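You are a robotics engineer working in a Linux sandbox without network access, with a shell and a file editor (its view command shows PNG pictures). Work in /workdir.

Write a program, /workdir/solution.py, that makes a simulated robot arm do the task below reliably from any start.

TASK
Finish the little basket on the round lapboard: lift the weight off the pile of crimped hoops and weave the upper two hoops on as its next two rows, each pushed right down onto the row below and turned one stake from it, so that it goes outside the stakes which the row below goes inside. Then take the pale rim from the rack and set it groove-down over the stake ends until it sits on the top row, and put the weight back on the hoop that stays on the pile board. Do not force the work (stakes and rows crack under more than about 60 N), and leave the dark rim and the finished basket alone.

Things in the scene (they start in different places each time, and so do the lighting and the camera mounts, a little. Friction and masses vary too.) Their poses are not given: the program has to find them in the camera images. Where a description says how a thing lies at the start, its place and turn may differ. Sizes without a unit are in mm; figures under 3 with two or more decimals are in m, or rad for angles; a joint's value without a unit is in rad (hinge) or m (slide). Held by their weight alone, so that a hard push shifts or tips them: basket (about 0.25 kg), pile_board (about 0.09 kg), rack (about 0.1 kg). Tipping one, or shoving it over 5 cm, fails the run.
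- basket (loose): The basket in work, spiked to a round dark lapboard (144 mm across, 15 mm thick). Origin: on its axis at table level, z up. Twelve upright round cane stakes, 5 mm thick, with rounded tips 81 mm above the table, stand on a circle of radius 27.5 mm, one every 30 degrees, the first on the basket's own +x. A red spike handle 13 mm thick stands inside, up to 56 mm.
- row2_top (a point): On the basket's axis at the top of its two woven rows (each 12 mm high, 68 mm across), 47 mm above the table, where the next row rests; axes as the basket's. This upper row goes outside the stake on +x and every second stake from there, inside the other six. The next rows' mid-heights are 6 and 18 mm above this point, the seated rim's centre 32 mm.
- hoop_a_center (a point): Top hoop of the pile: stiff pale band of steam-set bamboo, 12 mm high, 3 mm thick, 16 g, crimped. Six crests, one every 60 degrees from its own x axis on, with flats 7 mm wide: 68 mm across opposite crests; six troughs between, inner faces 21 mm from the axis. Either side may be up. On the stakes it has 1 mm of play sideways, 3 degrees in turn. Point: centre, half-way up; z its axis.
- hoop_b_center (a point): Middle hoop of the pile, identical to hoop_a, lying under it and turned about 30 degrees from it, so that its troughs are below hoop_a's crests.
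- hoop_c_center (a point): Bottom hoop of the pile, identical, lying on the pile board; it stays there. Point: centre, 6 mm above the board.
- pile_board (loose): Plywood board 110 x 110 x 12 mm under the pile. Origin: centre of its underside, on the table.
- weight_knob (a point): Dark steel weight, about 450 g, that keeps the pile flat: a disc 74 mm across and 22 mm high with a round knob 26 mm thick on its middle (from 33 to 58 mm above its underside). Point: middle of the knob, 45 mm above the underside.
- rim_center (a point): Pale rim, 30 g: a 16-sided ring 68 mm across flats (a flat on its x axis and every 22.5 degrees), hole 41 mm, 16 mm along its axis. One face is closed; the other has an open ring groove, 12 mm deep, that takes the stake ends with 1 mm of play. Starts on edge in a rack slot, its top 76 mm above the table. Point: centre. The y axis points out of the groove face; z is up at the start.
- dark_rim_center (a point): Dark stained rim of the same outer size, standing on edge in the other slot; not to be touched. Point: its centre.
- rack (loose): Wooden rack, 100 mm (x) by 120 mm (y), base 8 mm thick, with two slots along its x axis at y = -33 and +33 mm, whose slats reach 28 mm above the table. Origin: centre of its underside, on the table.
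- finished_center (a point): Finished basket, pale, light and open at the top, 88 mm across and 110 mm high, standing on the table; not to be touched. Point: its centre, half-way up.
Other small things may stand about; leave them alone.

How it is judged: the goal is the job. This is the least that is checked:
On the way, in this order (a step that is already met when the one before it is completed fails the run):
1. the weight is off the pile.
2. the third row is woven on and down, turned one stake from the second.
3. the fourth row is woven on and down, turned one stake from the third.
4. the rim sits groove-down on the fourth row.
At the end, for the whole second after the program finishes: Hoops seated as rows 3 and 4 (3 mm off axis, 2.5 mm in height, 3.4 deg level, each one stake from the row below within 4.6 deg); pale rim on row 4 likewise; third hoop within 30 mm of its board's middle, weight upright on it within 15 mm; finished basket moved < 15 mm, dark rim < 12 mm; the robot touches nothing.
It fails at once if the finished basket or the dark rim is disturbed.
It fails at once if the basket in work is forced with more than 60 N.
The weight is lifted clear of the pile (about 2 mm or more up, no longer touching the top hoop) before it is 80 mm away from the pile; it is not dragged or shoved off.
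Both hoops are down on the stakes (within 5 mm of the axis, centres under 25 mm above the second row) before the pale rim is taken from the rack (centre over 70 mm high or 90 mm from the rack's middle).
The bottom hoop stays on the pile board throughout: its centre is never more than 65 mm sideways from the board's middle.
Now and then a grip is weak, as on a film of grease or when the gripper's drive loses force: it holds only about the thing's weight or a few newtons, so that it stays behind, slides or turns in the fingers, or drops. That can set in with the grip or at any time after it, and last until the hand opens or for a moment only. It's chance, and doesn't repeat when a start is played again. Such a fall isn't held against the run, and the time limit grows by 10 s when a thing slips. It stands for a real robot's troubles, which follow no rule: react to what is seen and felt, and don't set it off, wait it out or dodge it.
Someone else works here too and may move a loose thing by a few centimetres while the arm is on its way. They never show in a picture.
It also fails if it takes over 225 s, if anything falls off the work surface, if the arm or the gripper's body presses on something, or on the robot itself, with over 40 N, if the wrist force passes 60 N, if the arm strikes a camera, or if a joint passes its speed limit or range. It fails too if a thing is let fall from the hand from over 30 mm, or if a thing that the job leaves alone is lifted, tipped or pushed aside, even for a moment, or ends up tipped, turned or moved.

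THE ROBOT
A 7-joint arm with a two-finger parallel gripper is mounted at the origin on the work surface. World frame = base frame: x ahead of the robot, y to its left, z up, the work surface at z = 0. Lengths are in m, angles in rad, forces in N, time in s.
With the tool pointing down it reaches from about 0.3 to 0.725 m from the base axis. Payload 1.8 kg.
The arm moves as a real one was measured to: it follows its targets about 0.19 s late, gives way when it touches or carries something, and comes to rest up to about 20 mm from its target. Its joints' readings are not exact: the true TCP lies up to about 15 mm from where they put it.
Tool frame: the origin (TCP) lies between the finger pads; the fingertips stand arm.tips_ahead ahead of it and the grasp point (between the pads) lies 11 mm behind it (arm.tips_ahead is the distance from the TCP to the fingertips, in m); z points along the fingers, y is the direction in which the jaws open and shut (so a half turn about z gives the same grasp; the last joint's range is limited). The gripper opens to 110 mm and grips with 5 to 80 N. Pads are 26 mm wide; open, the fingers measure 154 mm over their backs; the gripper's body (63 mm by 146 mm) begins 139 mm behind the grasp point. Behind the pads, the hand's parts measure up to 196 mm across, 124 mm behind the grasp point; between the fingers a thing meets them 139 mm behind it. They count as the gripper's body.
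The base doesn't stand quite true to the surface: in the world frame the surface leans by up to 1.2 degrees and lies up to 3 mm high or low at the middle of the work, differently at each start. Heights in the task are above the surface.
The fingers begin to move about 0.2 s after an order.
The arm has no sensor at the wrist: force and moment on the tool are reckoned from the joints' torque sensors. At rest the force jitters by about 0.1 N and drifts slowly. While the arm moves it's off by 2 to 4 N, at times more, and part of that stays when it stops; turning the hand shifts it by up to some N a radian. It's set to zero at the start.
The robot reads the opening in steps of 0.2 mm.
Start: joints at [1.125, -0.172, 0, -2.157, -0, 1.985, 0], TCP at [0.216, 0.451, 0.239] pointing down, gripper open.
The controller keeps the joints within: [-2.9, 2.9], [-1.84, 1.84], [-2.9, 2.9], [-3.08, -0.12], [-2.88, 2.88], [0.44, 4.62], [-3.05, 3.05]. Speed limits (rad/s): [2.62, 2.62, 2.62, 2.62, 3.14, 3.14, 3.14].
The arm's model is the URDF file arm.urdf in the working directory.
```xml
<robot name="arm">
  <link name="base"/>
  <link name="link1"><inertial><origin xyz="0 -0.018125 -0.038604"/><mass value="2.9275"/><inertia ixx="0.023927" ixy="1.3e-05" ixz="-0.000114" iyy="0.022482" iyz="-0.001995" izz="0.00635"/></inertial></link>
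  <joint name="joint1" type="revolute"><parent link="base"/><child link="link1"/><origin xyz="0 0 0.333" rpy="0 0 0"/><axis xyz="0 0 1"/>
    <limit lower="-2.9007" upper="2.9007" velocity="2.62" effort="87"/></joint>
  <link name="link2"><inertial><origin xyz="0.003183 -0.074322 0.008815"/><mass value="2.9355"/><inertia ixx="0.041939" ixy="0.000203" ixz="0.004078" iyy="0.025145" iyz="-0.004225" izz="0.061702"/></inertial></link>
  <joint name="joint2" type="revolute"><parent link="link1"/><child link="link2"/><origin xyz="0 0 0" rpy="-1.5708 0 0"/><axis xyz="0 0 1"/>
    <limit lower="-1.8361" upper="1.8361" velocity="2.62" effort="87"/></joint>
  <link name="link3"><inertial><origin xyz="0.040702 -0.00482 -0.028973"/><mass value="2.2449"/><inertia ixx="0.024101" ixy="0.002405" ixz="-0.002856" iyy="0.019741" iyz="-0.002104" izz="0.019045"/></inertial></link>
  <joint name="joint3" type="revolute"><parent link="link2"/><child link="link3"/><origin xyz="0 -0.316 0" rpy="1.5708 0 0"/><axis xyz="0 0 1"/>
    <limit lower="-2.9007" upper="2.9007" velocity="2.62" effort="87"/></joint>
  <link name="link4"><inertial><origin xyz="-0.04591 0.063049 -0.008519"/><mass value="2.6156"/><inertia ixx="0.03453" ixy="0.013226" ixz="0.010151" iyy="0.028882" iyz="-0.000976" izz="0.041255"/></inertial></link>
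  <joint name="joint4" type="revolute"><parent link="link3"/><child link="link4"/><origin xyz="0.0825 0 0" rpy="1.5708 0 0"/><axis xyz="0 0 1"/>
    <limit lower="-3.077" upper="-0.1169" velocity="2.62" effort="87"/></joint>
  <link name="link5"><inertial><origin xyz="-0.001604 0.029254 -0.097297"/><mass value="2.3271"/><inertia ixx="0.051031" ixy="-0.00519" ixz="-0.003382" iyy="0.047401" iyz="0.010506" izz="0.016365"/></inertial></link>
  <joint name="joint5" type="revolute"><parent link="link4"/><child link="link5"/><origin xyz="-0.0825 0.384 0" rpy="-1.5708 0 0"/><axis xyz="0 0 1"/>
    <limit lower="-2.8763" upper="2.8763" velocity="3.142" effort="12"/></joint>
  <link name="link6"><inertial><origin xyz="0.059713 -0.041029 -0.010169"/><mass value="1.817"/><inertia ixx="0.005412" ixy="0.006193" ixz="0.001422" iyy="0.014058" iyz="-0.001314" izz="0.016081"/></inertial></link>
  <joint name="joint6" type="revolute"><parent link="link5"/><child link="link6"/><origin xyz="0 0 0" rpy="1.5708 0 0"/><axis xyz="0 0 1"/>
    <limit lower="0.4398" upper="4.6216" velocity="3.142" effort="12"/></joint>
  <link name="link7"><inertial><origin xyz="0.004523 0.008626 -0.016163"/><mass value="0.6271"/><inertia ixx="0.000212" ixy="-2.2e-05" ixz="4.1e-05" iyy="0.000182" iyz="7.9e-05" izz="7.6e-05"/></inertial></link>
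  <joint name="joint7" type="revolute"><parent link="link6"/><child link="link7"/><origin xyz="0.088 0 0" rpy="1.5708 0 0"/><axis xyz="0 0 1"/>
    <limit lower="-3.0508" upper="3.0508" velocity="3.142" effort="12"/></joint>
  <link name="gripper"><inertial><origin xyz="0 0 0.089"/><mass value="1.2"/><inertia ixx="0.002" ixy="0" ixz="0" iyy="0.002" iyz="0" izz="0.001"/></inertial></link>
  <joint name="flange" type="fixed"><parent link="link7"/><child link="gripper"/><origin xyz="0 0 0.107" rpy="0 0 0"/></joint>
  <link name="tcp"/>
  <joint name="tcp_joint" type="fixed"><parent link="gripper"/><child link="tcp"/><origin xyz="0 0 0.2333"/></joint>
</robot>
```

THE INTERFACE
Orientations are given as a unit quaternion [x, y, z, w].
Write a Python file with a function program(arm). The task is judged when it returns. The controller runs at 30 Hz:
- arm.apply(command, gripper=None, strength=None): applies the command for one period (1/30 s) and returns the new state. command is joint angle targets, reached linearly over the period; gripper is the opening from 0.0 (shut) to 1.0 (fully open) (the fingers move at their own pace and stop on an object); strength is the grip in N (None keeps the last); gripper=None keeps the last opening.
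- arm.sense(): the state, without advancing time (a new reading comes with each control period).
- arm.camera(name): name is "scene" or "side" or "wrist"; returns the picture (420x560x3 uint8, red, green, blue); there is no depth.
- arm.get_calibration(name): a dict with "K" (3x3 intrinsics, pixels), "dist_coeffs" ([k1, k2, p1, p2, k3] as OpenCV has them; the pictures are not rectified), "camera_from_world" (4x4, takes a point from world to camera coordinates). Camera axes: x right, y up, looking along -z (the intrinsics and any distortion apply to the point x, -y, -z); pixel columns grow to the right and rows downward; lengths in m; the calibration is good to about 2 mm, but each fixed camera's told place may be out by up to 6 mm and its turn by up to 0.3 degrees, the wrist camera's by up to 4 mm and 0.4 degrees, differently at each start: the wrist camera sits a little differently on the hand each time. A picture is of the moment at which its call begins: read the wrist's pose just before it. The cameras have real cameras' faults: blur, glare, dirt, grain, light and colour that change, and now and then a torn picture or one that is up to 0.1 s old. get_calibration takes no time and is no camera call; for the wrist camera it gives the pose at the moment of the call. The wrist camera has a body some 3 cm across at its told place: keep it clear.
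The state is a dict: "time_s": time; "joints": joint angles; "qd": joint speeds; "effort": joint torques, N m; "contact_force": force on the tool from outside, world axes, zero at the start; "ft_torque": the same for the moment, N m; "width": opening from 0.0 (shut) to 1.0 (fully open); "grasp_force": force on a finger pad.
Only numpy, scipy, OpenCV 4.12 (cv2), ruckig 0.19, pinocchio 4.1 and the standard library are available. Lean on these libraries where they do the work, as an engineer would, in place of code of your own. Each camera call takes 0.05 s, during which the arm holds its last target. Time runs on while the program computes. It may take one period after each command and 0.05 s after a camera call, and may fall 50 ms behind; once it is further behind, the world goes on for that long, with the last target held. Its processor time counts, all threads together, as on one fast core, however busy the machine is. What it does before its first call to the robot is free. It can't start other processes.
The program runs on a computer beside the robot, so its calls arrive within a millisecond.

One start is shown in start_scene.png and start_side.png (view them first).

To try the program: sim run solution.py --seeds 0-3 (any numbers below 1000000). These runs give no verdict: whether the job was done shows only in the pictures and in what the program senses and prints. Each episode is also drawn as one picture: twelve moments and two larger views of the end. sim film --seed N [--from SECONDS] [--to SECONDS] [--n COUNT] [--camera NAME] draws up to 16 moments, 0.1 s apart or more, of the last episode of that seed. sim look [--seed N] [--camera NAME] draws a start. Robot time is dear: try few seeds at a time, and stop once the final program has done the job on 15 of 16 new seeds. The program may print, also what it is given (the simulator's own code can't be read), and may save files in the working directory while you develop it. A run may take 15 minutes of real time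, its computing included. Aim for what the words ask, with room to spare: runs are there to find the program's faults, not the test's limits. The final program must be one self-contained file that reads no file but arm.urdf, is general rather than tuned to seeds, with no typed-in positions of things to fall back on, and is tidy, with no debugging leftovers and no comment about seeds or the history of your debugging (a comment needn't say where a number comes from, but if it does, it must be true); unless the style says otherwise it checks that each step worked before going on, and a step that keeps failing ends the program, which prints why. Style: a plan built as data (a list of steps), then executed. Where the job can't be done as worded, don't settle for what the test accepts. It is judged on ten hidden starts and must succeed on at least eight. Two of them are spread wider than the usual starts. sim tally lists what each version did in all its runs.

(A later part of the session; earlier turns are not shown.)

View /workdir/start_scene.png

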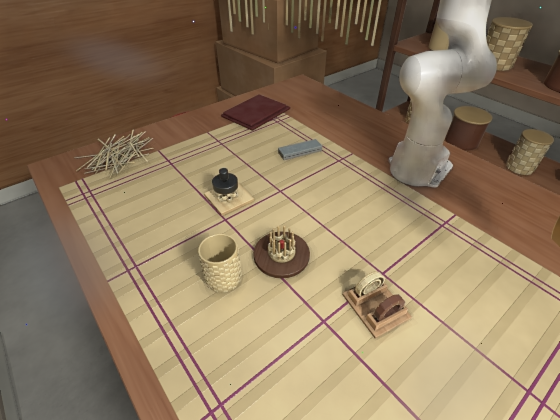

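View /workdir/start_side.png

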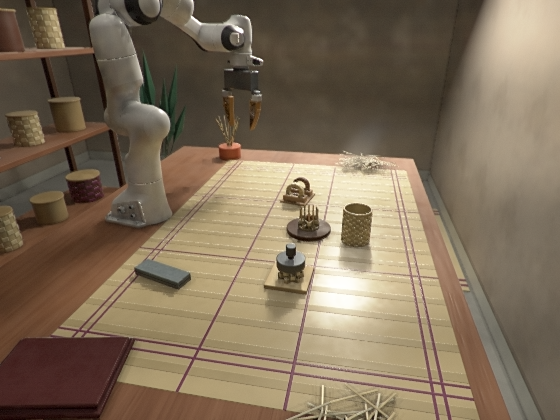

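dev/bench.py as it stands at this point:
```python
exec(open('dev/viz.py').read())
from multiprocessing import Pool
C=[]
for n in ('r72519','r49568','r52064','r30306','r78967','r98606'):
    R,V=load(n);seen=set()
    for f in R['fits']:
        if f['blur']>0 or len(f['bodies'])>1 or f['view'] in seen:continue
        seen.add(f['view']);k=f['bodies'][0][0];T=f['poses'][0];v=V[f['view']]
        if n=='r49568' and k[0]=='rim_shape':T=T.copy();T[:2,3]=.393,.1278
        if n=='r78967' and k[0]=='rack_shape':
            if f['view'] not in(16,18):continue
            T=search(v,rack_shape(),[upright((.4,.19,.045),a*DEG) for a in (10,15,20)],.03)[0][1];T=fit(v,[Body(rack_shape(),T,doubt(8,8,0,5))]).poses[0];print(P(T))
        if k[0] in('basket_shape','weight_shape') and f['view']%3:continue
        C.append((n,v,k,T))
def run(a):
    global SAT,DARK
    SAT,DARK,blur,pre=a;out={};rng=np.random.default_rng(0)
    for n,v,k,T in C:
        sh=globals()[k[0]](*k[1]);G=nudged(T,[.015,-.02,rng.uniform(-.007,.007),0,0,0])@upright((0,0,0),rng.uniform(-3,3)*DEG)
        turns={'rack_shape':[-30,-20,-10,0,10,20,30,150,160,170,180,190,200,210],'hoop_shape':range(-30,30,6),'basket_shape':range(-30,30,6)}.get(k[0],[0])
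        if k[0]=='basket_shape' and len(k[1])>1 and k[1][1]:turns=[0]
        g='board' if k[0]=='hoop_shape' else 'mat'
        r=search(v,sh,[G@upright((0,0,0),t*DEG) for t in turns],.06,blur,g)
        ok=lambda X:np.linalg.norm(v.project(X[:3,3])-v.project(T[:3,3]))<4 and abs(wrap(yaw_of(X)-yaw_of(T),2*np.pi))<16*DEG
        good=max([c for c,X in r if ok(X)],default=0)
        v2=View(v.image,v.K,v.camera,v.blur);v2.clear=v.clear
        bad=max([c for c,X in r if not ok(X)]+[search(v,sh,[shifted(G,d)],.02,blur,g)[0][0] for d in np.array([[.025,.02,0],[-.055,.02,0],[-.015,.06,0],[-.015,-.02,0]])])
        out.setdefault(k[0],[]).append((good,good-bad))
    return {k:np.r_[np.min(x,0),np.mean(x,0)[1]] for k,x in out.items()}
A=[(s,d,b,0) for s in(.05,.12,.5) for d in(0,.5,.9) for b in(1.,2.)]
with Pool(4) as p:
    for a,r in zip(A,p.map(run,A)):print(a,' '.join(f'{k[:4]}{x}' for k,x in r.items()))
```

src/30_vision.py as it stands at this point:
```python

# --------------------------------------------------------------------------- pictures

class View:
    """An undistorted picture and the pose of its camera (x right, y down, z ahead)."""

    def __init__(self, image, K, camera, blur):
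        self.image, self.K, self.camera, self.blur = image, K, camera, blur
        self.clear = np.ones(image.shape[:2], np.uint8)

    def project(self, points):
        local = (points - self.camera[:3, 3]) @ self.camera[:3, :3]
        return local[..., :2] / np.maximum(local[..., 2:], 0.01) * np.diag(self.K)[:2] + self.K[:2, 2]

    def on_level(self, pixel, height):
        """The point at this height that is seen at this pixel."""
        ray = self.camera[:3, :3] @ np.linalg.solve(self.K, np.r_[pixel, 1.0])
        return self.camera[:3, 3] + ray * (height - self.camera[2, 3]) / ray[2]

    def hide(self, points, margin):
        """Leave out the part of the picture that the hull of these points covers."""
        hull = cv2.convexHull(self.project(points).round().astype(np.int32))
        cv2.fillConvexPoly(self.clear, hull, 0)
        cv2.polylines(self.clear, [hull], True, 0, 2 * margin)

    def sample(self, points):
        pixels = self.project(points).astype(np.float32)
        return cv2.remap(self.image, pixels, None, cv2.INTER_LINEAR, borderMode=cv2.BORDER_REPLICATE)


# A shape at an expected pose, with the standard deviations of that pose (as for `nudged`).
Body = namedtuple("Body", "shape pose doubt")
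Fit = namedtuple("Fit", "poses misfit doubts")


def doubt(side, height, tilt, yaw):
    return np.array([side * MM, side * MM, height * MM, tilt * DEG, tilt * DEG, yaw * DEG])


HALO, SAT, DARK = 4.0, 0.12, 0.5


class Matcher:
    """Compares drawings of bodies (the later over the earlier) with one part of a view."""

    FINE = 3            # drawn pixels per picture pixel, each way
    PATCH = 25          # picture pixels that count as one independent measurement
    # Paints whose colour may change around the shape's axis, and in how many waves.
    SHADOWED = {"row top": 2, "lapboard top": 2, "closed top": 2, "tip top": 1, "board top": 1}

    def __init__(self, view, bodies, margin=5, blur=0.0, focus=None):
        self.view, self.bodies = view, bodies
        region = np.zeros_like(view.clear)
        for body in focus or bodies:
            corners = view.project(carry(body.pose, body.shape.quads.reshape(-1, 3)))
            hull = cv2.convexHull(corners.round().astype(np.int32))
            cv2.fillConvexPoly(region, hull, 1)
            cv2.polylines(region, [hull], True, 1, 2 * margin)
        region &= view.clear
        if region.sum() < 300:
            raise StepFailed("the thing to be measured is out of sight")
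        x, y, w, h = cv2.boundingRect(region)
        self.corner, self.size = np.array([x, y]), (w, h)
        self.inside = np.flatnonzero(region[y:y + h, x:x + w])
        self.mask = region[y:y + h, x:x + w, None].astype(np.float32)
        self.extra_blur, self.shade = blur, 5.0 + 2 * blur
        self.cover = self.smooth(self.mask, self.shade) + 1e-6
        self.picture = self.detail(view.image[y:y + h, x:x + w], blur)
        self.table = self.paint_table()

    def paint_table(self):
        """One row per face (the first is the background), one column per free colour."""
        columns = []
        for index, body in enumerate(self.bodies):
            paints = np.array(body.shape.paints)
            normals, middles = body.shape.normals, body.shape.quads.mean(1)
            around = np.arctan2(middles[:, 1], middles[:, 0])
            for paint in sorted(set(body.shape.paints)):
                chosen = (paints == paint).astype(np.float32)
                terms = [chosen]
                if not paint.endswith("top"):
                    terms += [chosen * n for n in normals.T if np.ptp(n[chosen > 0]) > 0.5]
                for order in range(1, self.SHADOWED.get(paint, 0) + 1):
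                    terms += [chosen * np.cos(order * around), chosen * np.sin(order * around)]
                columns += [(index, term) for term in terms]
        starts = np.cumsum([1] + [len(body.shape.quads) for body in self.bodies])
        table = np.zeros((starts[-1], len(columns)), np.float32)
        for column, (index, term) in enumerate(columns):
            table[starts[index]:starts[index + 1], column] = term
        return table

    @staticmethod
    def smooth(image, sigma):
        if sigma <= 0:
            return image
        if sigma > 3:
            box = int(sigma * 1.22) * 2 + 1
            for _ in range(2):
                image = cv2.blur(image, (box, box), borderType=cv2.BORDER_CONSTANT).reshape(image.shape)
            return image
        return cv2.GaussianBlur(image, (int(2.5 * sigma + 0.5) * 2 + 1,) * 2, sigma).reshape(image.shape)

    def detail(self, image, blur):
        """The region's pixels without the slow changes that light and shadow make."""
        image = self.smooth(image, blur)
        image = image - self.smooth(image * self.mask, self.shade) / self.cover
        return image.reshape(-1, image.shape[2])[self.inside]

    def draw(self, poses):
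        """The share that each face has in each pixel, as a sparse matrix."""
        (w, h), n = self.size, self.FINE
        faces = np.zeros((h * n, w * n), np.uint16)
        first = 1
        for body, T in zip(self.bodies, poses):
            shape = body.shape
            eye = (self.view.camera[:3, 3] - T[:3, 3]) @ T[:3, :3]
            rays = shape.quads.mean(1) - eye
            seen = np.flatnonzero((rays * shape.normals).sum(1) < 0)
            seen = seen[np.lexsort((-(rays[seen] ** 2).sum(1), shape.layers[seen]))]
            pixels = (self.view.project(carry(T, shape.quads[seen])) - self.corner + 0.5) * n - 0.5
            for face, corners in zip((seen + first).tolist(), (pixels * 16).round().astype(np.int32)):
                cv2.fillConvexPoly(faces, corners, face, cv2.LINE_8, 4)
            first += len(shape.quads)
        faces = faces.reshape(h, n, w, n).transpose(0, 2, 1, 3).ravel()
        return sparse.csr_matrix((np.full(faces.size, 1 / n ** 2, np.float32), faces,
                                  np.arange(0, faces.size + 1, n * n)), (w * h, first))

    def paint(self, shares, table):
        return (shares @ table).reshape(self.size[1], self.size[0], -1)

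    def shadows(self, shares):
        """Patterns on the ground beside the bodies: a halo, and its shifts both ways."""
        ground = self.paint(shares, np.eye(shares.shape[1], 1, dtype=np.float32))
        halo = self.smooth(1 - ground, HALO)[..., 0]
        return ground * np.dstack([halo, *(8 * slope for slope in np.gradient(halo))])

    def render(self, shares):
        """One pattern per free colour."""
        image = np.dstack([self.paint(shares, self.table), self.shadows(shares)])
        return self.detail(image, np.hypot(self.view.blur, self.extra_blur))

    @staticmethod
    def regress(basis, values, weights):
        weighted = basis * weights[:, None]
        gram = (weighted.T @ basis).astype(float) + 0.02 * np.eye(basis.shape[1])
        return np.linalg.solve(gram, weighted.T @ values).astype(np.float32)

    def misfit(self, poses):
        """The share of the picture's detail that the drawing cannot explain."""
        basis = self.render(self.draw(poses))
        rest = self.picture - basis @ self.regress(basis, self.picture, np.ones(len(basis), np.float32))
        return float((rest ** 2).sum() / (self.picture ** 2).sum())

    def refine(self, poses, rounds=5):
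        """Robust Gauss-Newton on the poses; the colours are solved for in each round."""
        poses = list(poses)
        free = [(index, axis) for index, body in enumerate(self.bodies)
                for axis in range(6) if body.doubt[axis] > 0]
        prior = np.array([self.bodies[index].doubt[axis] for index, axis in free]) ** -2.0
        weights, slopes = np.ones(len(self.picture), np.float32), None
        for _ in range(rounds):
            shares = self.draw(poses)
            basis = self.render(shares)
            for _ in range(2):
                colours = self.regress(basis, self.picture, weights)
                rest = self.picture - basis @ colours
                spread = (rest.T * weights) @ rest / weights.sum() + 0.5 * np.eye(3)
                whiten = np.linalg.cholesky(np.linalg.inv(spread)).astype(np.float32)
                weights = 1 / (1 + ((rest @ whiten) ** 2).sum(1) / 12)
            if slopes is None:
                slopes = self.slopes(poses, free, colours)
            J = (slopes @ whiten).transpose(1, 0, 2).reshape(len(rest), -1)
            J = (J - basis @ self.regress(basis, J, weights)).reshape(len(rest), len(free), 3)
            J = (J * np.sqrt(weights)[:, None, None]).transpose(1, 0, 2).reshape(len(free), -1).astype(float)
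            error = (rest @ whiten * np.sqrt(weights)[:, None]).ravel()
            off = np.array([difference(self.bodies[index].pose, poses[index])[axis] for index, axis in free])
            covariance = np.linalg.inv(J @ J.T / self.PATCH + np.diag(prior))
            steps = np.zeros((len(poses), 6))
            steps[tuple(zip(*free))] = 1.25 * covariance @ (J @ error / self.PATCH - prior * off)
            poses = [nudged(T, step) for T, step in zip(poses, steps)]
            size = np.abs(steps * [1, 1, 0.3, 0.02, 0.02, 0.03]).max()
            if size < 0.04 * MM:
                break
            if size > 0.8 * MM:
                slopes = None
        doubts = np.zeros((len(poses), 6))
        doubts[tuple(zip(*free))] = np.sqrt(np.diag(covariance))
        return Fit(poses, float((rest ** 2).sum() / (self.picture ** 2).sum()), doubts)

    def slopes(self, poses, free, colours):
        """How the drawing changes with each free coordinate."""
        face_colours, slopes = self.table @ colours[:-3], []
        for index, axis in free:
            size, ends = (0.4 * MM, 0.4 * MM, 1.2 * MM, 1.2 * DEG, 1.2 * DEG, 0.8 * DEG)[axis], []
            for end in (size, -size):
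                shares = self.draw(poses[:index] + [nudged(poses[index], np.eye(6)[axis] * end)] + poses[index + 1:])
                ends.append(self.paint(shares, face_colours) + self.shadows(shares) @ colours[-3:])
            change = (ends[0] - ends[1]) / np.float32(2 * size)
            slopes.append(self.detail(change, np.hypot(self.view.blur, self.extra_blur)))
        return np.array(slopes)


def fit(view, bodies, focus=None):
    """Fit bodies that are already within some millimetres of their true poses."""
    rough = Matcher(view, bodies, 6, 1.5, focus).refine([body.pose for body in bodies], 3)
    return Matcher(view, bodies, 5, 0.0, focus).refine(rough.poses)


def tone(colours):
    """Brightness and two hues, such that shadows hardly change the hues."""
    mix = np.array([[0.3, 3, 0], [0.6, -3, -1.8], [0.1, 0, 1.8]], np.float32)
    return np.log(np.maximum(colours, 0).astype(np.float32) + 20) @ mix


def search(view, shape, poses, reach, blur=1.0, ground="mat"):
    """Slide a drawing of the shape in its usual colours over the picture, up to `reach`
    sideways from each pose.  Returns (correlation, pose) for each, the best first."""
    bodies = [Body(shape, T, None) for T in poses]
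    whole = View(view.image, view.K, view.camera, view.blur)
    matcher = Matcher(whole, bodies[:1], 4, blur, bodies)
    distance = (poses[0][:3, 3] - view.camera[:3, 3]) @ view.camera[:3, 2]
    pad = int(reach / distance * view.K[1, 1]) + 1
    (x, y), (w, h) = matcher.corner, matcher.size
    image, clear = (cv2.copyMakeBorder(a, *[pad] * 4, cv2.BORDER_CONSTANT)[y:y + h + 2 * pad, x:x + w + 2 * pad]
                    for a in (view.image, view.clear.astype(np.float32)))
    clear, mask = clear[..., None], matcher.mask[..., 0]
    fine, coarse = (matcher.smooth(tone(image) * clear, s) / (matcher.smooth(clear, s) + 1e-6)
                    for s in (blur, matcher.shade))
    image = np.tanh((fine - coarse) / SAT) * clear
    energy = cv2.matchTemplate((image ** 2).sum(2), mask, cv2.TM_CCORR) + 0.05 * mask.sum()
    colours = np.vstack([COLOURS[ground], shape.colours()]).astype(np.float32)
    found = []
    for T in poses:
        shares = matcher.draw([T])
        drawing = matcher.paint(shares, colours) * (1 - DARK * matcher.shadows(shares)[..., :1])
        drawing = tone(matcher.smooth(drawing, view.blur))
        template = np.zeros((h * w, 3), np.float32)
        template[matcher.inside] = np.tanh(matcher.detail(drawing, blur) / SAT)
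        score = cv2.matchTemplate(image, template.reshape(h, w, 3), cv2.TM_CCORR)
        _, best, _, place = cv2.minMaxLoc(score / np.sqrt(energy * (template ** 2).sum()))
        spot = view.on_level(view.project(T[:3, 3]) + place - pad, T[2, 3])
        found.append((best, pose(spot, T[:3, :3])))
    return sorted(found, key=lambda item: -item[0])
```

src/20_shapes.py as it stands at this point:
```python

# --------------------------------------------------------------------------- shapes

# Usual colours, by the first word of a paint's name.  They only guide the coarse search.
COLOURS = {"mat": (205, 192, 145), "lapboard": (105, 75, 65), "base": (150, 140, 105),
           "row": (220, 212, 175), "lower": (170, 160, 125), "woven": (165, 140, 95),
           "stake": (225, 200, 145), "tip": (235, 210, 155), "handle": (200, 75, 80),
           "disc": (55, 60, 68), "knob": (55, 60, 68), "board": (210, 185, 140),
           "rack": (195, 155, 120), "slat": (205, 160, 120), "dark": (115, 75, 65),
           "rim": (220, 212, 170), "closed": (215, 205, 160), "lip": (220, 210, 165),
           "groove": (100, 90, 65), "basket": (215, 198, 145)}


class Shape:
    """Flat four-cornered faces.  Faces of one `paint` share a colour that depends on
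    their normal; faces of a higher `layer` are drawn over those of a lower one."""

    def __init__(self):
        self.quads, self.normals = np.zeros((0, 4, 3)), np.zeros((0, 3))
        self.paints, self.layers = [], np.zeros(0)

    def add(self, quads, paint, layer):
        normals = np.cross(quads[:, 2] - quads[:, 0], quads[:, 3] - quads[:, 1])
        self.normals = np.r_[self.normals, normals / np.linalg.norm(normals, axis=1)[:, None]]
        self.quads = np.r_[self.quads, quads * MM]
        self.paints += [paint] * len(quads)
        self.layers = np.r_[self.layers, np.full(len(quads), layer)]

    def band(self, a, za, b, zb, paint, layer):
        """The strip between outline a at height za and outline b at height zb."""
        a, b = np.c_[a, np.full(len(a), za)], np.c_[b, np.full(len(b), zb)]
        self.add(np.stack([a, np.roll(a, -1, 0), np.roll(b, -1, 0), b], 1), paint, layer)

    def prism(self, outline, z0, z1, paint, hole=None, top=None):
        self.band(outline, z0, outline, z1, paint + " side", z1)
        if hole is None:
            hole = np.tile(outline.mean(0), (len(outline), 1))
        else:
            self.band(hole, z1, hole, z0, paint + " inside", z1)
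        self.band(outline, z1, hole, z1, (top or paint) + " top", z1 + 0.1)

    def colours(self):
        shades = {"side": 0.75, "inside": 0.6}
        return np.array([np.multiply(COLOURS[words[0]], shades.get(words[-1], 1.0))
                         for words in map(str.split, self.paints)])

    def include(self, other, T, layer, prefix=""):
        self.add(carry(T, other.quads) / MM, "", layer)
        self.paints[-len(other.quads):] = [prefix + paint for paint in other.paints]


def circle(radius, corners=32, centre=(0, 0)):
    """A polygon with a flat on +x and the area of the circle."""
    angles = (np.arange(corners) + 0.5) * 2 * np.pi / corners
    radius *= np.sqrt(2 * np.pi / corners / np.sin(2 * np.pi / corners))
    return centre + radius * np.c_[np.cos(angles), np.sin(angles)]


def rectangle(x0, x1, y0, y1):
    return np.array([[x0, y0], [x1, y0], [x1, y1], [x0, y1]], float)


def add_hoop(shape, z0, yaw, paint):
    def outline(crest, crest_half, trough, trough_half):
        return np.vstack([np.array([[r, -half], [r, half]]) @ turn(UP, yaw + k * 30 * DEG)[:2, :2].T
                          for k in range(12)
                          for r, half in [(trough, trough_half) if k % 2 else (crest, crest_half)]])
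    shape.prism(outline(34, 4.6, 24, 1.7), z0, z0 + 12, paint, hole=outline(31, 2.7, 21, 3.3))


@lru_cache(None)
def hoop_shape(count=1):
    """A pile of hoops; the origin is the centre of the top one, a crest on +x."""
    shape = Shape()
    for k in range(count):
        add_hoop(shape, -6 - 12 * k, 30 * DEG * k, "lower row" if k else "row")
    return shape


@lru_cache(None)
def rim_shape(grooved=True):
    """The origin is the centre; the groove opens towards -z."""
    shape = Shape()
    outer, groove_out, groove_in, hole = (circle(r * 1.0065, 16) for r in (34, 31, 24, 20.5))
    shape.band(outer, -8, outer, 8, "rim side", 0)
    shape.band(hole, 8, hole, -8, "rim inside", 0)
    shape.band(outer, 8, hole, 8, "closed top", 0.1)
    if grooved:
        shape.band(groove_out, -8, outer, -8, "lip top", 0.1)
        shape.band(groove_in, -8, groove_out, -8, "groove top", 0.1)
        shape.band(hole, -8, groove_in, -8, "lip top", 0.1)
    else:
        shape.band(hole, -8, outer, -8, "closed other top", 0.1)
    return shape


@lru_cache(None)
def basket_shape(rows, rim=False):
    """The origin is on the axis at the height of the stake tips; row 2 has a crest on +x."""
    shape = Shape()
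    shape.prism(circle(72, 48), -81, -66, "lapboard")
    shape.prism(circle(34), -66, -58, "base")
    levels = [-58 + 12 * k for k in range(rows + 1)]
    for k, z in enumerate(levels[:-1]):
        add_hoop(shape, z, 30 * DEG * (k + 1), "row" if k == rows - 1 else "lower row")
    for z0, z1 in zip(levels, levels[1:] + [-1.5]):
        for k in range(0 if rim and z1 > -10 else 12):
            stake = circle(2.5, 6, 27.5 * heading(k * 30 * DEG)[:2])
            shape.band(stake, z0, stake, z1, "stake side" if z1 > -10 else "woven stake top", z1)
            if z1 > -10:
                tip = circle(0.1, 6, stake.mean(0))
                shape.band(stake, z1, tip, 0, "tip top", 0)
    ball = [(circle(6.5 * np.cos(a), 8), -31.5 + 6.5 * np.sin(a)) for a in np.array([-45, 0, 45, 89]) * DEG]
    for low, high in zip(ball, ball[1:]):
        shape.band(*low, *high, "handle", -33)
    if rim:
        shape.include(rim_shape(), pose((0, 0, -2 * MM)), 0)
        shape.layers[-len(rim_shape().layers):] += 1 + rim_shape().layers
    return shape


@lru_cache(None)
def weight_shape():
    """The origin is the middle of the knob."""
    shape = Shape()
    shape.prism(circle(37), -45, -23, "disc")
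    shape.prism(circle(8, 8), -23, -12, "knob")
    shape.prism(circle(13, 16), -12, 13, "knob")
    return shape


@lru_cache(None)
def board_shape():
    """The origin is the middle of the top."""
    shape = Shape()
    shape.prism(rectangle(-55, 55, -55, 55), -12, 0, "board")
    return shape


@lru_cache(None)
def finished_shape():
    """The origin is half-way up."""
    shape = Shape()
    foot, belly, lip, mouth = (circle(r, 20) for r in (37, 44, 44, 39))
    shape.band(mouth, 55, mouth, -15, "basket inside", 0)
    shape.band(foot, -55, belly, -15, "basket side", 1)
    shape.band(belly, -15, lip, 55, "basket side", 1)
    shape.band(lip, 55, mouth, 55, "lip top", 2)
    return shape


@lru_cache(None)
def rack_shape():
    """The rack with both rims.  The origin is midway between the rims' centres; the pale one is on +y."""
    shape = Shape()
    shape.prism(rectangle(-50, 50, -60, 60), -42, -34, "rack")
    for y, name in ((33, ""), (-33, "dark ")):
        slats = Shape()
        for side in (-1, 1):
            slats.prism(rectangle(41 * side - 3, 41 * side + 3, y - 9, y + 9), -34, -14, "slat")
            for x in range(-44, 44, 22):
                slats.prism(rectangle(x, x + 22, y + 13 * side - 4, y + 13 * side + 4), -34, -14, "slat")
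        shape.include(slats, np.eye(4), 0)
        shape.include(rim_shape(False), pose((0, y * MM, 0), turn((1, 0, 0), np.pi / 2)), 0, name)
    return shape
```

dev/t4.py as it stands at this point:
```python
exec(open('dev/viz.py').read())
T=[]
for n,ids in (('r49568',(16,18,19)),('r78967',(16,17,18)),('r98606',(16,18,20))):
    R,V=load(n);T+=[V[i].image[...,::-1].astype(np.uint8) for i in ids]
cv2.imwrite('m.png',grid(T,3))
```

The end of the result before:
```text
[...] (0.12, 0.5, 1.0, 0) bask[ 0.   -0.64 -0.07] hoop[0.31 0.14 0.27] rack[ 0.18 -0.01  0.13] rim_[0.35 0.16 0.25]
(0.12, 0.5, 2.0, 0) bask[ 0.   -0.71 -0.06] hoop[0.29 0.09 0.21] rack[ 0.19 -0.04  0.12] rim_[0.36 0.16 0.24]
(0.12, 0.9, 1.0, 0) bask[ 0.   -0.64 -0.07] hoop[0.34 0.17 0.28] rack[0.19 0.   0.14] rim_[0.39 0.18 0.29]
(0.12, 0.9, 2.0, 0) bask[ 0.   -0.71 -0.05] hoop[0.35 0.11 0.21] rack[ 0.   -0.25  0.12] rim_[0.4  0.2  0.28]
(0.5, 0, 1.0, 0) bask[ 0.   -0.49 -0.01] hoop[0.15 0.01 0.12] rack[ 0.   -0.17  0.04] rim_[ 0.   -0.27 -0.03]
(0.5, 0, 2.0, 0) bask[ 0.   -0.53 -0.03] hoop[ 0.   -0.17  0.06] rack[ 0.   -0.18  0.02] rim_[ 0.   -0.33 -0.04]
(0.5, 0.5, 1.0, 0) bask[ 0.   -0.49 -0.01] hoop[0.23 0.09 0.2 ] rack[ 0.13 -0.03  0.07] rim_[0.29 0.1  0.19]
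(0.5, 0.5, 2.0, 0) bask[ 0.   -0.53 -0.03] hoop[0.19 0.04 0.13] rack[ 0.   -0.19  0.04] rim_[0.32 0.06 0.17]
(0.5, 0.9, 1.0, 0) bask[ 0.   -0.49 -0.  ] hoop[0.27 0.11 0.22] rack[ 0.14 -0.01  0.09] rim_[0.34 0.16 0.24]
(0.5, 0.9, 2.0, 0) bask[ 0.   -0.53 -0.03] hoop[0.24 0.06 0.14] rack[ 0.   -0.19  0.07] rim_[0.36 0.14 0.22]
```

```bash
cd /workdir; sed -i '/^def run(a)/,$d' dev/bench.py; cp dev/bench.py dev/bench0.py; cat >> dev/bench.py <<'E'
SAT,DARK=.08,.8
for n,v,k,T in C:
    sh=globals()[k[0]](*k[1])
    if k[0]=='basket_shape':
        r=search(v,sh,[nudged(T,[.015,-.02,0,0,0,0])@upright((0,0,0),t*DEG) for t in range(-30,30,6)],.06)
        print(n,v.index,k[1],[(round(c,2),(P(X)-P(T))[[0,1,5]].round(1).tolist()) for c,X in r[:3]])
    if k[0]=='rack_shape':
        r=search(v,sh,[nudged(T,[.015,-.02,0,0,0,0])@upright((0,0,0),t*DEG) for t in (-10,0,10,170,180,190)],.06)
        print(n,v.index,'rack',[(round(c,2),P(np.linalg.inv(T)@X)[[0,1,5]].round().tolist()) for c,X in r[:4]])
E
python dev/bench.py
```

```text
[408.58 199.59  47.42   0.     0.    17.4 ]
[408.5  201.24  45.71   0.     0.    18.17]
r72519 3 (2,) [(0.73, [2.1, -2.8, 0.0]), (0.73, [3.1, -2.8, -6.0]), (0.71, [3.1, -2.8, 24.0])]
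r72519 12 (3, False) [(0.67, [2.1, -2.3, 0.0]), (0.62, [1.8, -3.1, 6.0]), (0.61, [2.1, -2.3, -6.0])]
r72519 15 (4, False) [(0.74, [2.4, -2.9, 0.0]), (0.73, [2.4, -2.9, -6.0]), (0.72, [2.4, -2.9, 6.0])]
r72519 16 rack [(0.46, [2.0, 0.0, 0.0]), (0.34, [2.0, 0.0, -10.0]), (0.31, [2.0, -23.0, 180.0]), (0.3, [2.0, -1.0, 10.0])]
r72519 17 rack [(0.24, [0.0, 0.0, -0.0]), (0.19, [0.0, -64.0, 180.0]), (0.18, [1.0, -27.0, -10.0]), (0.16, [7.0, -28.0, 10.0])]
r72519 18 rack [(0.41, [2.0, 1.0, 0.0]), (0.26, [2.0, 2.0, -10.0]), (0.2, [5.0, 3.0, 10.0]), (0.18, [2.0, 22.0, 180.0])]
r49568 3 (2,) [(0.74, [2.3, -2.6, 0.0]), (0.73, [2.3, -3.6, -6.0]), (0.71, [2.3, -3.6, 24.0])]
r49568 12 (3, False) [(0.61, [1.8, -2.7, 0.0]), (0.57, [2.0, -3.6, 6.0]), (0.57, [2.0, -3.6, -6.0])]
r49568 15 rack [(0.41, [-1.0, 1.0, -0.0]), (0.31, [4.0, -2.0, -10.0]), (0.3, [-5.0, -0.0, 10.0]), (0.22, [-1.0, 69.0, 180.0])]
r49568 16 rack [(0.47, [-1.0, -0.0, -0.0]), (0.29, [-3.0, 0.0, 10.0]), (0.27, [3.0, -2.0, -10.0]), (0.17, [-8.0, 59.0, -170.0])]
r49568 17 rack [(0.49, [-1.0, -0.0, -0.0]), (0.34, [-1.0, -1.0, 10.0]), (0.31, [-5.0, -1.0, -10.0]), (0.21, [-2.0, 1.0, 180.0])]
r52064 3 (2,) [(0.75, [2.7, -3.0, -6.0]), (0.73, [2.7, -3.0, 0.0]), (0.72, [2.7, -3.0, 24.0])]
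r52064 12 (3, False) [(0.64, [2.3, -2.5, 0.0]), (0.6, [2.4, -3.3, 6.0]), (0.6, [2.4, -3.3, -6.0])]
r52064 15 rack [(0.48, [1.0, 0.0, 0.0]), (0.31, [3.0, 0.0, -10.0]), (0.3, [-0.0, -0.0, 10.0]), (0.27, [1.0, -22.0, 180.0])]
r52064 16 rack [(0.25, [2.0, 0.0, -0.0]), (0.2, [1.0, 0.0, 180.0]), (0.18, [5.0, -27.0, 10.0]), (0.18, [1.0, -27.0, -10.0])]
r52064 17 rack [(0.43, [2.0, 0.0, -0.0]), (0.22, [4.0, 1.0, -10.0]), (0.2, [2.0, 22.0, 180.0]), (0.19, [4.0, 2.0, 10.0])]
r52064 21 (4, True) [(0.72, [2.2, -1.5, 0.0]), (0.72, [2.2, -1.5, 12.0]), (0.72, [2.2, -1.5, 6.0])]
r30306 3 (2,) [(0.74, [1.5, -2.2, 0.0]), (0.71, [1.5, -3.3, -6.0]), (0.7, [1.5, -2.2, -30.0])]
r30306 12 (3, False) [(0.66, [2.0, -2.4, 0.0]), (0.62, [2.0, -3.3, 6.0]), (0.61, [2.0, -3.3, -6.0])]
r30306 15 rack [(0.53, [-2.0, 0.0, 0.0]), (0.37, [-3.0, -1.0, 10.0]), (0.34, [-1.0, -1.0, -10.0]), (0.23, [-2.0, 17.0, 180.0])]
r30306 16 rack [(0.34, [-0.0, -0.0, 0.0]), (0.24, [4.0, -2.0, -10.0]), (0.22, [-4.0, -1.0, 10.0]), (0.16, [-1.0, 57.0, 180.0])]
r30306 17 rack [(0.39, [-1.0, -1.0, 0.0]), (0.27, [1.0, -2.0, -10.0]), (0.26, [-3.0, -2.0, 10.0]), (0.2, [-2.0, -29.0, 180.0])]
r30306 21 (4, True) [(0.73, [1.8, -1.3, 12.0]), (0.73, [1.8, -1.3, 6.0]), (0.73, [1.8, -1.3, -18.0])]
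r78967 3 (2,) [(0.73, [2.6, -2.5, 0.0]), (0.73, [2.6, -3.6, -6.0]), (0.71, [2.6, -3.6, 24.0])]
r78967 15 (4, False) [(0.73, [1.5, -2.5, 0.0]), (0.72, [2.5, -2.5, -6.0]), (0.71, [2.5, -2.5, 6.0])]
r78967 16 rack [(0.37, [2.0, -1.0, -0.0]), (0.29, [2.0, -25.0, 180.0]), (0.26, [3.0, -0.0, -10.0]), (0.25, [3.0, -25.0, -170.0])]
r78967 18 rack [(0.25, [2.0, -2.0, 0.0]), (0.21, [1.0, -14.0, 180.0]), (0.19, [-3.0, -62.0, 170.0]), (0.18, [-3.0, -12.0, -170.0])]
r98606 3 (2,) [(0.73, [2.1, -1.9, 0.0]), (0.73, [2.1, -2.9, -6.0]), (0.71, [2.1, -2.9, 24.0])]
r98606 12 (3, False) [(0.65, [1.7, -3.3, 0.0]), (0.61, [1.7, -3.3, 6.0]), (0.6, [1.7, -3.3, -6.0])]
r98606 15 rack [(0.47, [-2.0, -0.0, -0.0]), (0.33, [-5.0, -0.0, 10.0]), (0.32, [-1.0, -0.0, -10.0]), (0.23, [-2.0, 17.0, 180.0])]
r98606 16 rack [(0.47, [-1.0, 1.0, 0.0]), (0.29, [-6.0, 0.0, 10.0]), (0.23, [5.0, 0.0, -10.0]), (0.17, [14.0, -39.0, 180.0])]
r98606 17 rack [(0.4, [-1.0, -1.0, -0.0]), (0.27, [-1.0, -1.0, 10.0]), (0.26, [1.0, -1.0, -10.0]), (0.17, [6.0, -26.0, -170.0])]
```

```bash
cd /workdir; python - <<'E'
p='/workdir/src/30_vision.py';s=open(p).read()
s=s.replace('HALO, SAT, DARK = 4.0, 0.12, 0.5\n\n\n','').replace('1 - ground, HALO','1 - ground, 4.0').replace('/ SAT','/ 0.08').replace('DARK *','0.8 *')
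open(p,'w').write(s)
p='/workdir/src/20_shapes.py';s=open(p).read()
s=s.replace('def rack_shape():','def rack_shape(pale=True):').replace('The rack with both rims.  The origin','The rack and its rims.  The origin')
s=s.replace('''        shape.include(rim_shape(False)''','''        if pale or y < 0:
            shape.include(rim_shape(False)''')
open(p,'w').write(s)
E
cat > dev/t8.py <<'E'
exec(open('dev/viz.py').read())
rows=[]
for n in ('r72519','r49568','r52064','r30306','r78967','r98606'):
    R,V=load(n);last={f['view']:f for f in R['fits']};print(n);prev=None
    for i,f in last.items():
        k=f['bodies'][0][0];T=f['poses'][0];v=V[i];b=bodies(f)
        if k[0]=='basket_shape' and len(b)==1:
            rim=len(k[1])>1 and k[1][1];r=k[1][0];t=time.time()
            core=[Body(hoop_shape(3),T@upright((0,0,-.008)),None)]
            if not rim:
                m=Matcher(v,b,5,0,core);sc=np.array([m.misfit([T@upright((0,0,0),a*DEG)]) for a in range(0,60,5)]);print('  scan',i,r,sc,round(time.time()-t,2))
            if r>2:
                sh,seat,low=(rim_shape(),-.002,basket_shape(4)) if rim else (hoop_shape(),-.028+.012*(r-3),basket_shape(r-1))
                S=T@upright((0,0,seat),30*DEG*r)
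                bs=[Body(low,T,doubt(1,1,.3,0 if rim else 1)),Body(sh,S,doubt(3,6,4,0 if rim else 4))];g=fit(v,bs)
                m=Matcher(v,bs,5,0,core)
                print('  seat',P(np.linalg.inv(g.poses[0]@upright((0,0,seat),30*DEG*r))@g.poses[1]),'with',round(m.misfit(g.poses),2),'tips',round(m.misfit([T,T@upright((0,0,.007),30*DEG*r)]),2),'without',round(Matcher(v,bs[:1],5,0,core).misfit([T]),2))
        if k[0] in('weight_shape','hoop_shape'):
            g=fit(v,[Body(b[0].shape,T,doubt(8,8,0,b[0].doubt[5]/DEG))]);T=g.poses[0];o=''
            top=T[2,3]-({(3,):.03,(2,):.018,(1,):.006}[k[1]] if k[0]=='hoop_shape' else .081 if i<8 else .057 if i>24 else .033)
            if k[0]=='hoop_shape' or i<8 or i>24:
                v2=View(v.image,v.K,v.camera,v.blur);v2.clear=v.clear.copy();v2.hide(carry(T,b[0].shape.quads.reshape(-1,3)),4)
                r=search(v2,board_shape(),[pose((*T[:2,3],top),T[:3,:3])@upright((0,0,0),a*DEG) for a in range(0,90,10)],.04);g2=fit(v2,[Body(board_shape(),r[0][1],doubt(8,8,0,6))]);o=(round(r[0][0],2),P(g2.poses[0])[[0,1,2,5]],round(g2.misfit,2))
            print('  ',k[0],i,P(T)[:3],'board top',round(top*1e3,1),round(g.misfit,2),o)
            if k[0]=='weight_shape' and i==5:rows.append(show(Matcher(v,b),g.poses,300))
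cv2.imwrite('m.png',np.vstack(rows))
E
python dev/t8.py
```

View /workdir/m.png

```text
r72519
  scan 3 2 [0.29 0.48 0.6  0.59 0.59 0.51 0.38 0.54 0.63 0.61 0.62 0.5 ] 0.09
   weight_shape 4 [ 488.05 -300.56   89.14] board top 8.1 0.17 (0.32, array([ 497.33, -301.77,   16.1 ,    6.44]), 0.37)
   weight_shape 5 [ 487.54 -300.44   88.34] board top 7.3 0.2 (0.31, array([ 497.24, -301.89,   16.22,    6.43]), 0.39)
   hoop_shape 6 [ 492.12 -297.73   42.83] board top 12.8 0.4 (0.35, array([ 498.49, -300.79,   16.32,    6.37]), 0.48)
   hoop_shape 7 [ 492.12 -298.15   43.18] board top 13.2 0.43 (0.4, array([ 498.46, -301.01,   17.2 ,    6.3 ]), 0.48)
  scan 10 3 [0.26 0.41 0.55 0.58 0.6  0.48 0.35 0.49 0.6  0.61 0.59 0.44] 0.07
  seat [-0.36 -2.    2.19 -1.11 -7.45  0.19] with 0.24 tips 0.5 without 0.43
   hoop_shape 11 [ 492.09 -299.06   31.8 ] board top 13.8 0.25 (0.35, array([ 497.51, -301.88,   16.09,   96.57]), 0.4)
  scan 15 4 [0.2  0.4  0.58 0.62 0.65 0.58 0.49 0.58 0.63 0.62 0.59 0.38] 0.07
  seat [-1.07 -0.95  4.38 -3.95 -3.63 -0.34] with 0.18 tips 0.51 without 0.58
  seat [-2.55 -0.66  7.44 -0.8   2.5  -0.06] with 0.13 tips 0.32 without 0.65
   weight_shape 23 [ 370.17 -416.77   40.13] board top 7.1 0.3 
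   hoop_shape 24 [ 492.61 -298.26   21.98] board top 16.0 0.21 (0.31, array([ 498.61, -301.56,   10.82,   96.45]), 0.55)
   weight_shape 26 [ 493.25 -299.83   64.79] board top 7.8 0.24 (0.36, array([ 497.71, -302.28,   18.07,    6.34]), 0.47)
r49568
  scan 3 2 [0.19 0.42 0.57 0.53 0.57 0.44 0.27 0.5  0.62 0.57 0.59 0.42] 0.07
   weight_shape 4 [ 499.25 -366.85   86.7 ] board top 5.7 0.23 (0.22, array([ 496.87, -367.86,   18.35,    7.15]), 0.18)
   weight_shape 5 [ 500.01 -366.56   88.65] board top 7.7 0.23 (0.26, array([ 496.56, -367.99,   19.7 ,    7.25]), 0.22)
   hoop_shape 6 [ 501.05 -366.97   43.69] board top 13.7 0.38 (0.31, array([ 498.09, -367.25,   19.46,    7.37]), 0.21)
   hoop_shape 7 [ 500.9  -367.34   43.52] board top 13.5 0.36 (0.32, array([ 497.8 , -366.89,   19.2 ,    7.43]), 0.21)
  scan 10 3 [0.22 0.39 0.56 0.53 0.54 0.47 0.33 0.5  0.6  0.56 0.53 0.4 ] 0.07
  seat [ 0.05 -0.73 -0.58  2.03 -4.35  0.47] with 0.23 tips 0.48 without 0.4
   hoop_shape 11 [ 501.01 -369.43   33.52] board top 15.5 0.32 (0.35, array([ 497.17, -366.93,   18.01,   97.47]), 0.22)
  scan 14 4 [0.23 0.4  0.56 0.6  0.59 0.49 0.38 0.5  0.59 0.6  0.57 0.4 ] 0.08
  seat [-0.47 -1.14  2.4  -0.59 -0.79 -0.  ] with 0.19 tips 0.48 without 0.48
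r52064
  scan 3 2 [0.23 0.44 0.58 0.57 0.55 0.44 0.29 0.49 0.6  0.56 0.54 0.42] 0.07
   weight_shape 4 [ 531.24 -278.19   87.3 ] board top 6.3 0.14 (0.2, array([ 546.47, -288.53,   14.62,    0.25]), 0.61)
   weight_shape 5 [ 530.94 -277.7    87.17] board top 6.2 0.15 (0.21, array([ 533.18, -279.99,    5.82,   77.19]), 0.34)
   hoop_shape 6 [ 534.63 -277.91   40.55] board top 10.6 0.44 (0.33, array([ 534.58, -277.24,   16.35,   77.27]), 0.26)
   hoop_shape 7 [ 533.94 -278.22   38.84] board top 8.8 0.49 (0.3, array([ 534.49, -277.53,   16.  ,   77.26]), 0.23)
  scan 10 3 [0.24 0.42 0.55 0.57 0.57 0.47 0.35 0.49 0.59 0.61 0.57 0.41] 0.07
  seat [ 0.05 -1.52  2.05 -1.2  -4.52 -0.18] with 0.21 tips 0.5 without 0.45
   hoop_shape 11 [ 535.16 -279.24   29.9 ] board top 11.9 0.32 (0.34, array([ 534.46, -277.78,   16.33,   77.27]), 0.23)
  scan 14 4 [0.27 0.39 0.5  0.56 0.54 0.45 0.36 0.47 0.56 0.58 0.53 0.39] 0.06
  seat [ 0.01 -1.96  4.86 -0.99 -3.87 -0.37] with 0.22 tips 0.43 without 0.44
  seat [ 1.72 -2.33  6.66 -3.73  3.36  0.03] with 0.12 tips 0.27 without 0.59
   weight_shape 22 [ 433.54 -417.56   38.41] board top 5.4 0.23 
   hoop_shape 23 [ 535.82 -279.03   16.42] board top 10.4 0.28 (0.24, array([ 535.27, -281.01,   -1.49,   77.39]), 0.45)
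   weight_shape 25 [ 535.51 -281.18   64.68] board top 7.7 0.17 (0.21, array([ 528.19, -277.06,    1.24,   77.88]), 0.38)
r30306
  scan 3 2 [0.29 0.47 0.62 0.65 0.65 0.55 0.38 0.53 0.65 0.66 0.66 0.51] 0.06
   weight_shape 4 [ 533.78 -223.28   88.29] board top 7.3 0.22 (0.29, array([ 537.44, -227.15,   13.41,   76.67]), 0.42)
   weight_shape 5 [ 533.55 -222.99   87.53] board top 6.5 0.22 (0.28, array([ 536.83, -227.72,    5.41,   76.8 ]), 0.48)
   hoop_shape 6 [ 537.25 -222.61   42.11] board top 12.1 0.4 (0.36, array([ 537.59, -225.33,   14.3 ,   76.47]), 0.48)
   hoop_shape 7 [ 536.93 -223.05   41.52] board top 11.5 0.45 (0.35, array([ 537.69, -225.64,   13.97,   76.5 ]), 0.41)
  scan 10 3 [0.24 0.4  0.54 0.55 0.53 0.41 0.3  0.47 0.59 0.6  0.56 0.41] 0.07
  seat [ 1.59 -1.48  1.72  7.96 -0.5   0.71] with 0.21 tips 0.47 without 0.4
   hoop_shape 11 [ 537.4  -223.99   30.11] board top 12.1 0.29 (0.4, array([ 536.73, -226.12,   16.77,   76.48]), 0.36)
  scan 14 4 [0.29 0.42 0.53 0.57 0.58 0.49 0.4  0.51 0.6  0.6  0.58 0.44] 0.08
  seat [-0.54 -1.54  2.87 -3.59 -7.24 -0.81] with 0.25 tips 0.48 without 0.51
  seat [ 1.56 -1.14  4.75 -2.81  2.67  0.01] with 0.12 tips 0.27 without 0.6
   weight_shape 22 [ 482.31 -385.34   40.21] board top 7.2 0.27 
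   hoop_shape 23 [ 538.32 -223.07   20.57] board top 14.6 0.21 (0.23, array([ 538.06, -228.76,    0.21,   76.29]), 0.65)
   weight_shape 25 [ 538.92 -224.     65.4 ] board top 8.4 0.36 (0.27, array([ 530.57, -225.05,   -2.56,   77.89]), 0.73)
r78967
  scan 3 2 [0.25 0.41 0.51 0.52 0.56 0.46 0.3  0.44 0.53 0.54 0.56 0.42] 0.07
   weight_shape 4 [ 431.59 -286.21   91.8 ] board top 10.8 0.15 (0.38, array([ 426.53, -295.07,    3.46,   60.84]), 0.34)
   weight_shape 5 [ 431.59 -286.55   92.67] board top 11.7 0.14 (0.38, array([ 426.38, -295.72,    4.59,   60.79]), 0.35)
   hoop_shape 6 [ 433.9  -286.53   46.87] board top 16.9 0.47 (0.34, array([ 429.18, -290.77,   14.27,   60.86]), 0.37)
   hoop_shape 7 [ 434.61 -286.75   48.31] board top 18.3 0.42 (0.35, array([ 429.28, -290.83,   21.89,   60.78]), 0.39)
  scan 11 3 [0.19 0.35 0.51 0.57 0.57 0.49 0.35 0.45 0.54 0.56 0.54 0.37] 0.07
  seat [ 0.78 -1.65  1.78 -3.76 -5.77 -0.55] with 0.18 tips 0.47 without 0.44
   hoop_shape 12 [ 433.9  -287.59   35.59] board top 17.6 0.3 (0.45, array([ 428.63, -291.76,   19.47,   60.86]), 0.26)
  scan 15 4 [0.24 0.38 0.5  0.55 0.55 0.46 0.37 0.46 0.54 0.56 0.52 0.37] 0.08
  seat [-0.13 -2.87  6.76 -1.98 -9.05 -0.43] with 0.19 tips 0.43 without 0.47
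r98606
  scan 3 2 [0.24 0.47 0.6  0.56 0.6  0.49 0.34 0.56 0.65 0.59 0.63 0.47] 0.08
   weight_shape 4 [385.14 225.89  88.47] board top 7.5 0.2 (0.34, array([380.48, 223.82,  18.12,  77.42]), 0.34)
   weight_shape 5 [385.26 225.78  89.84] board top 8.8 0.23 (0.36, array([380.93, 223.78,  18.72,  77.63]), 0.32)
   hoop_shape 6 [384.37 227.16  44.5 ] board top 14.5 0.38 (0.35, array([379.48, 225.12,  18.34, -12.35]), 0.44)
   hoop_shape 7 [384.73 228.26  46.59] board top 16.6 0.34 (0.4, array([379.31, 225.72,  19.22, -12.36]), 0.38)
  scan 10 3 [0.27 0.4  0.52 0.52 0.51 0.39 0.29 0.45 0.57 0.57 0.54 0.42] 0.08
  seat [ 0.14 -0.97  0.33  0.86 -8.08  0.06] with 0.25 tips 0.45 without 0.38
   hoop_shape 11 [384.57 226.97  33.99] board top 16.0 0.3 (0.4, array([379.66, 224.97,  18.28,  77.5 ]), 0.39)
  scan 14 4 [0.29 0.42 0.54 0.57 0.56 0.47 0.4  0.51 0.6  0.6  0.57 0.42] 0.07
  seat [-0.16 -1.58  3.27 -4.53 -3.88 -0.98] with 0.27 tips 0.51 without 0.5
  seat [-1.99 -0.79  5.08  0.8   4.75 -0.21] with 0.13 tips 0.25 without 0.59
   weight_shape 23 [287.52 366.39  35.86] board top 2.9 0.26 
   hoop_shape 24 [385.2  228.54  26.04] board top 20.0 0.27 (0.37, array([379.52, 226.01,  21.63,  77.65]), 0.46)
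   weight_shape 26 [384.98 229.58  61.72] board top 4.7 0.22 (0.24, array([379.52, 224.62,  17.24, -12.49]), 0.54)
```

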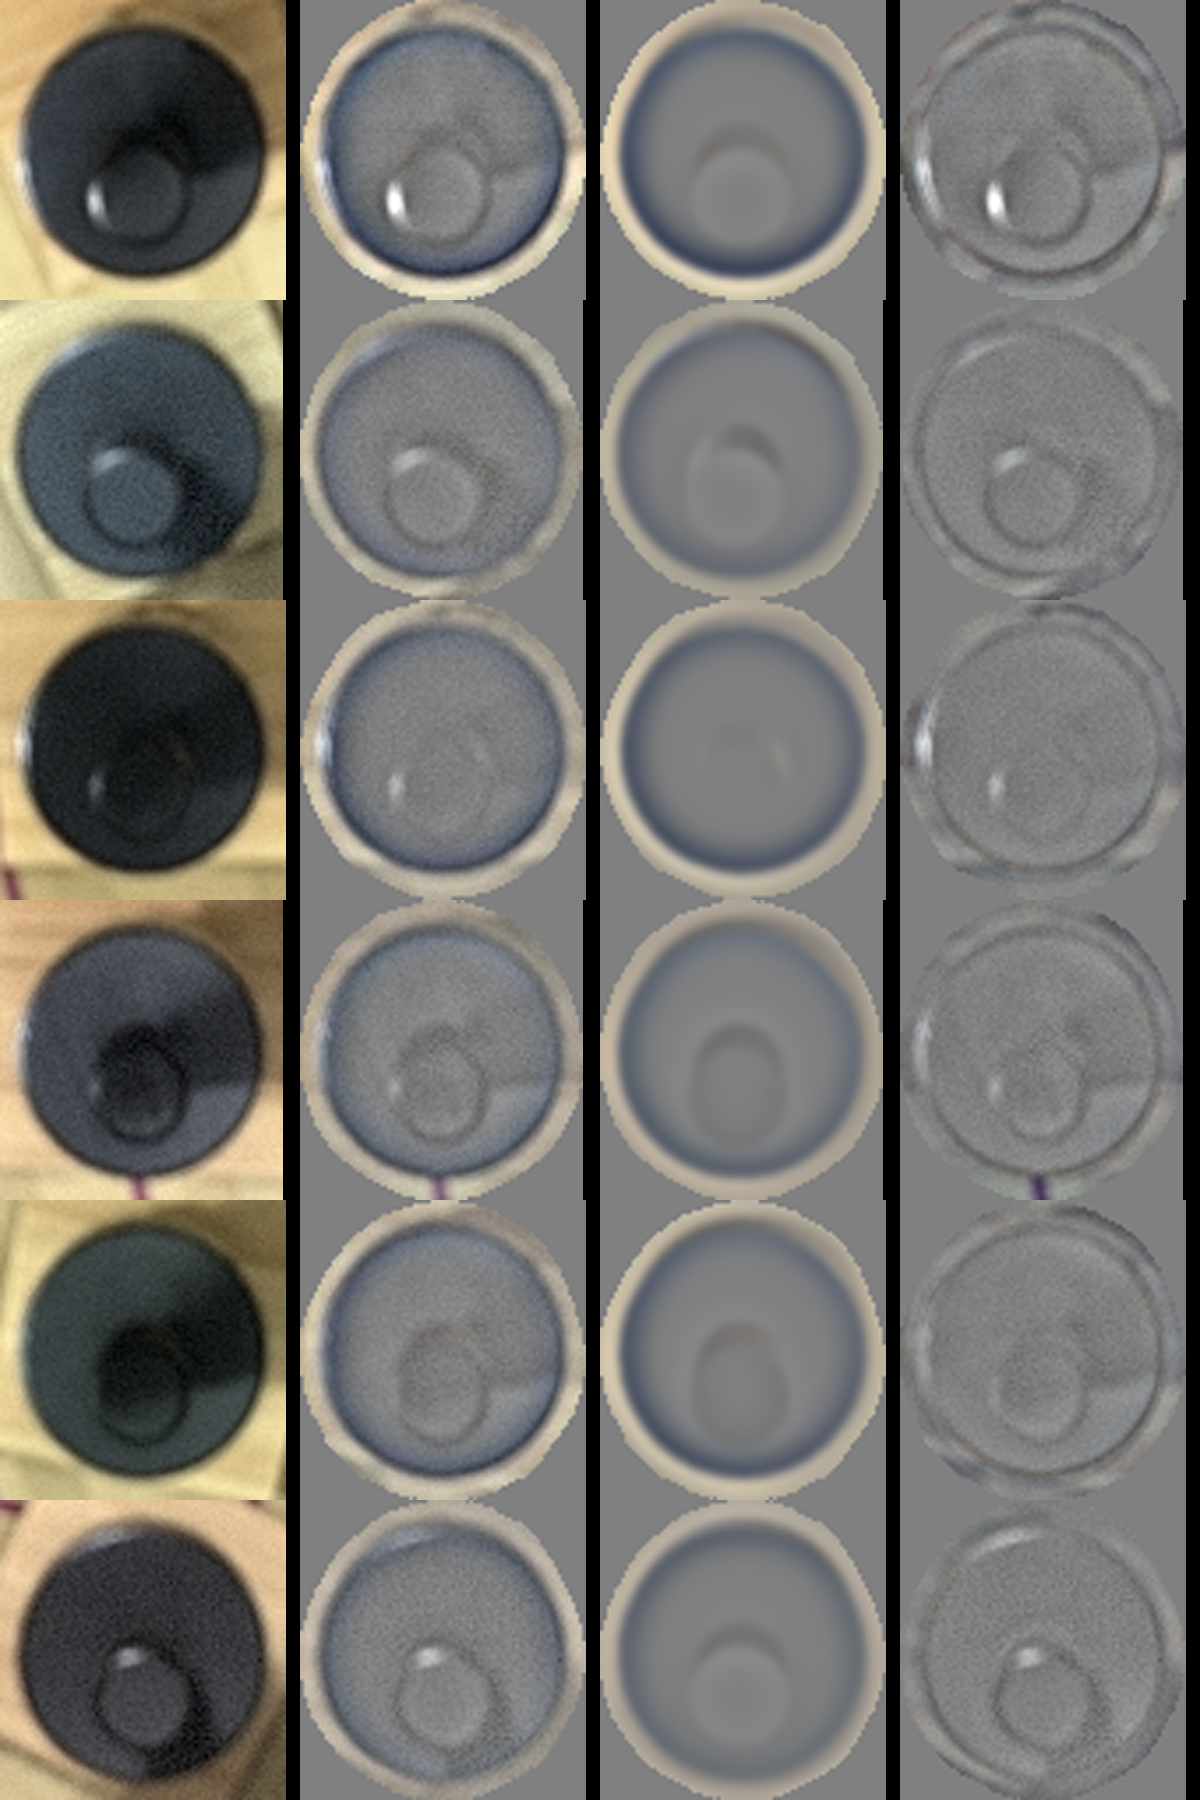

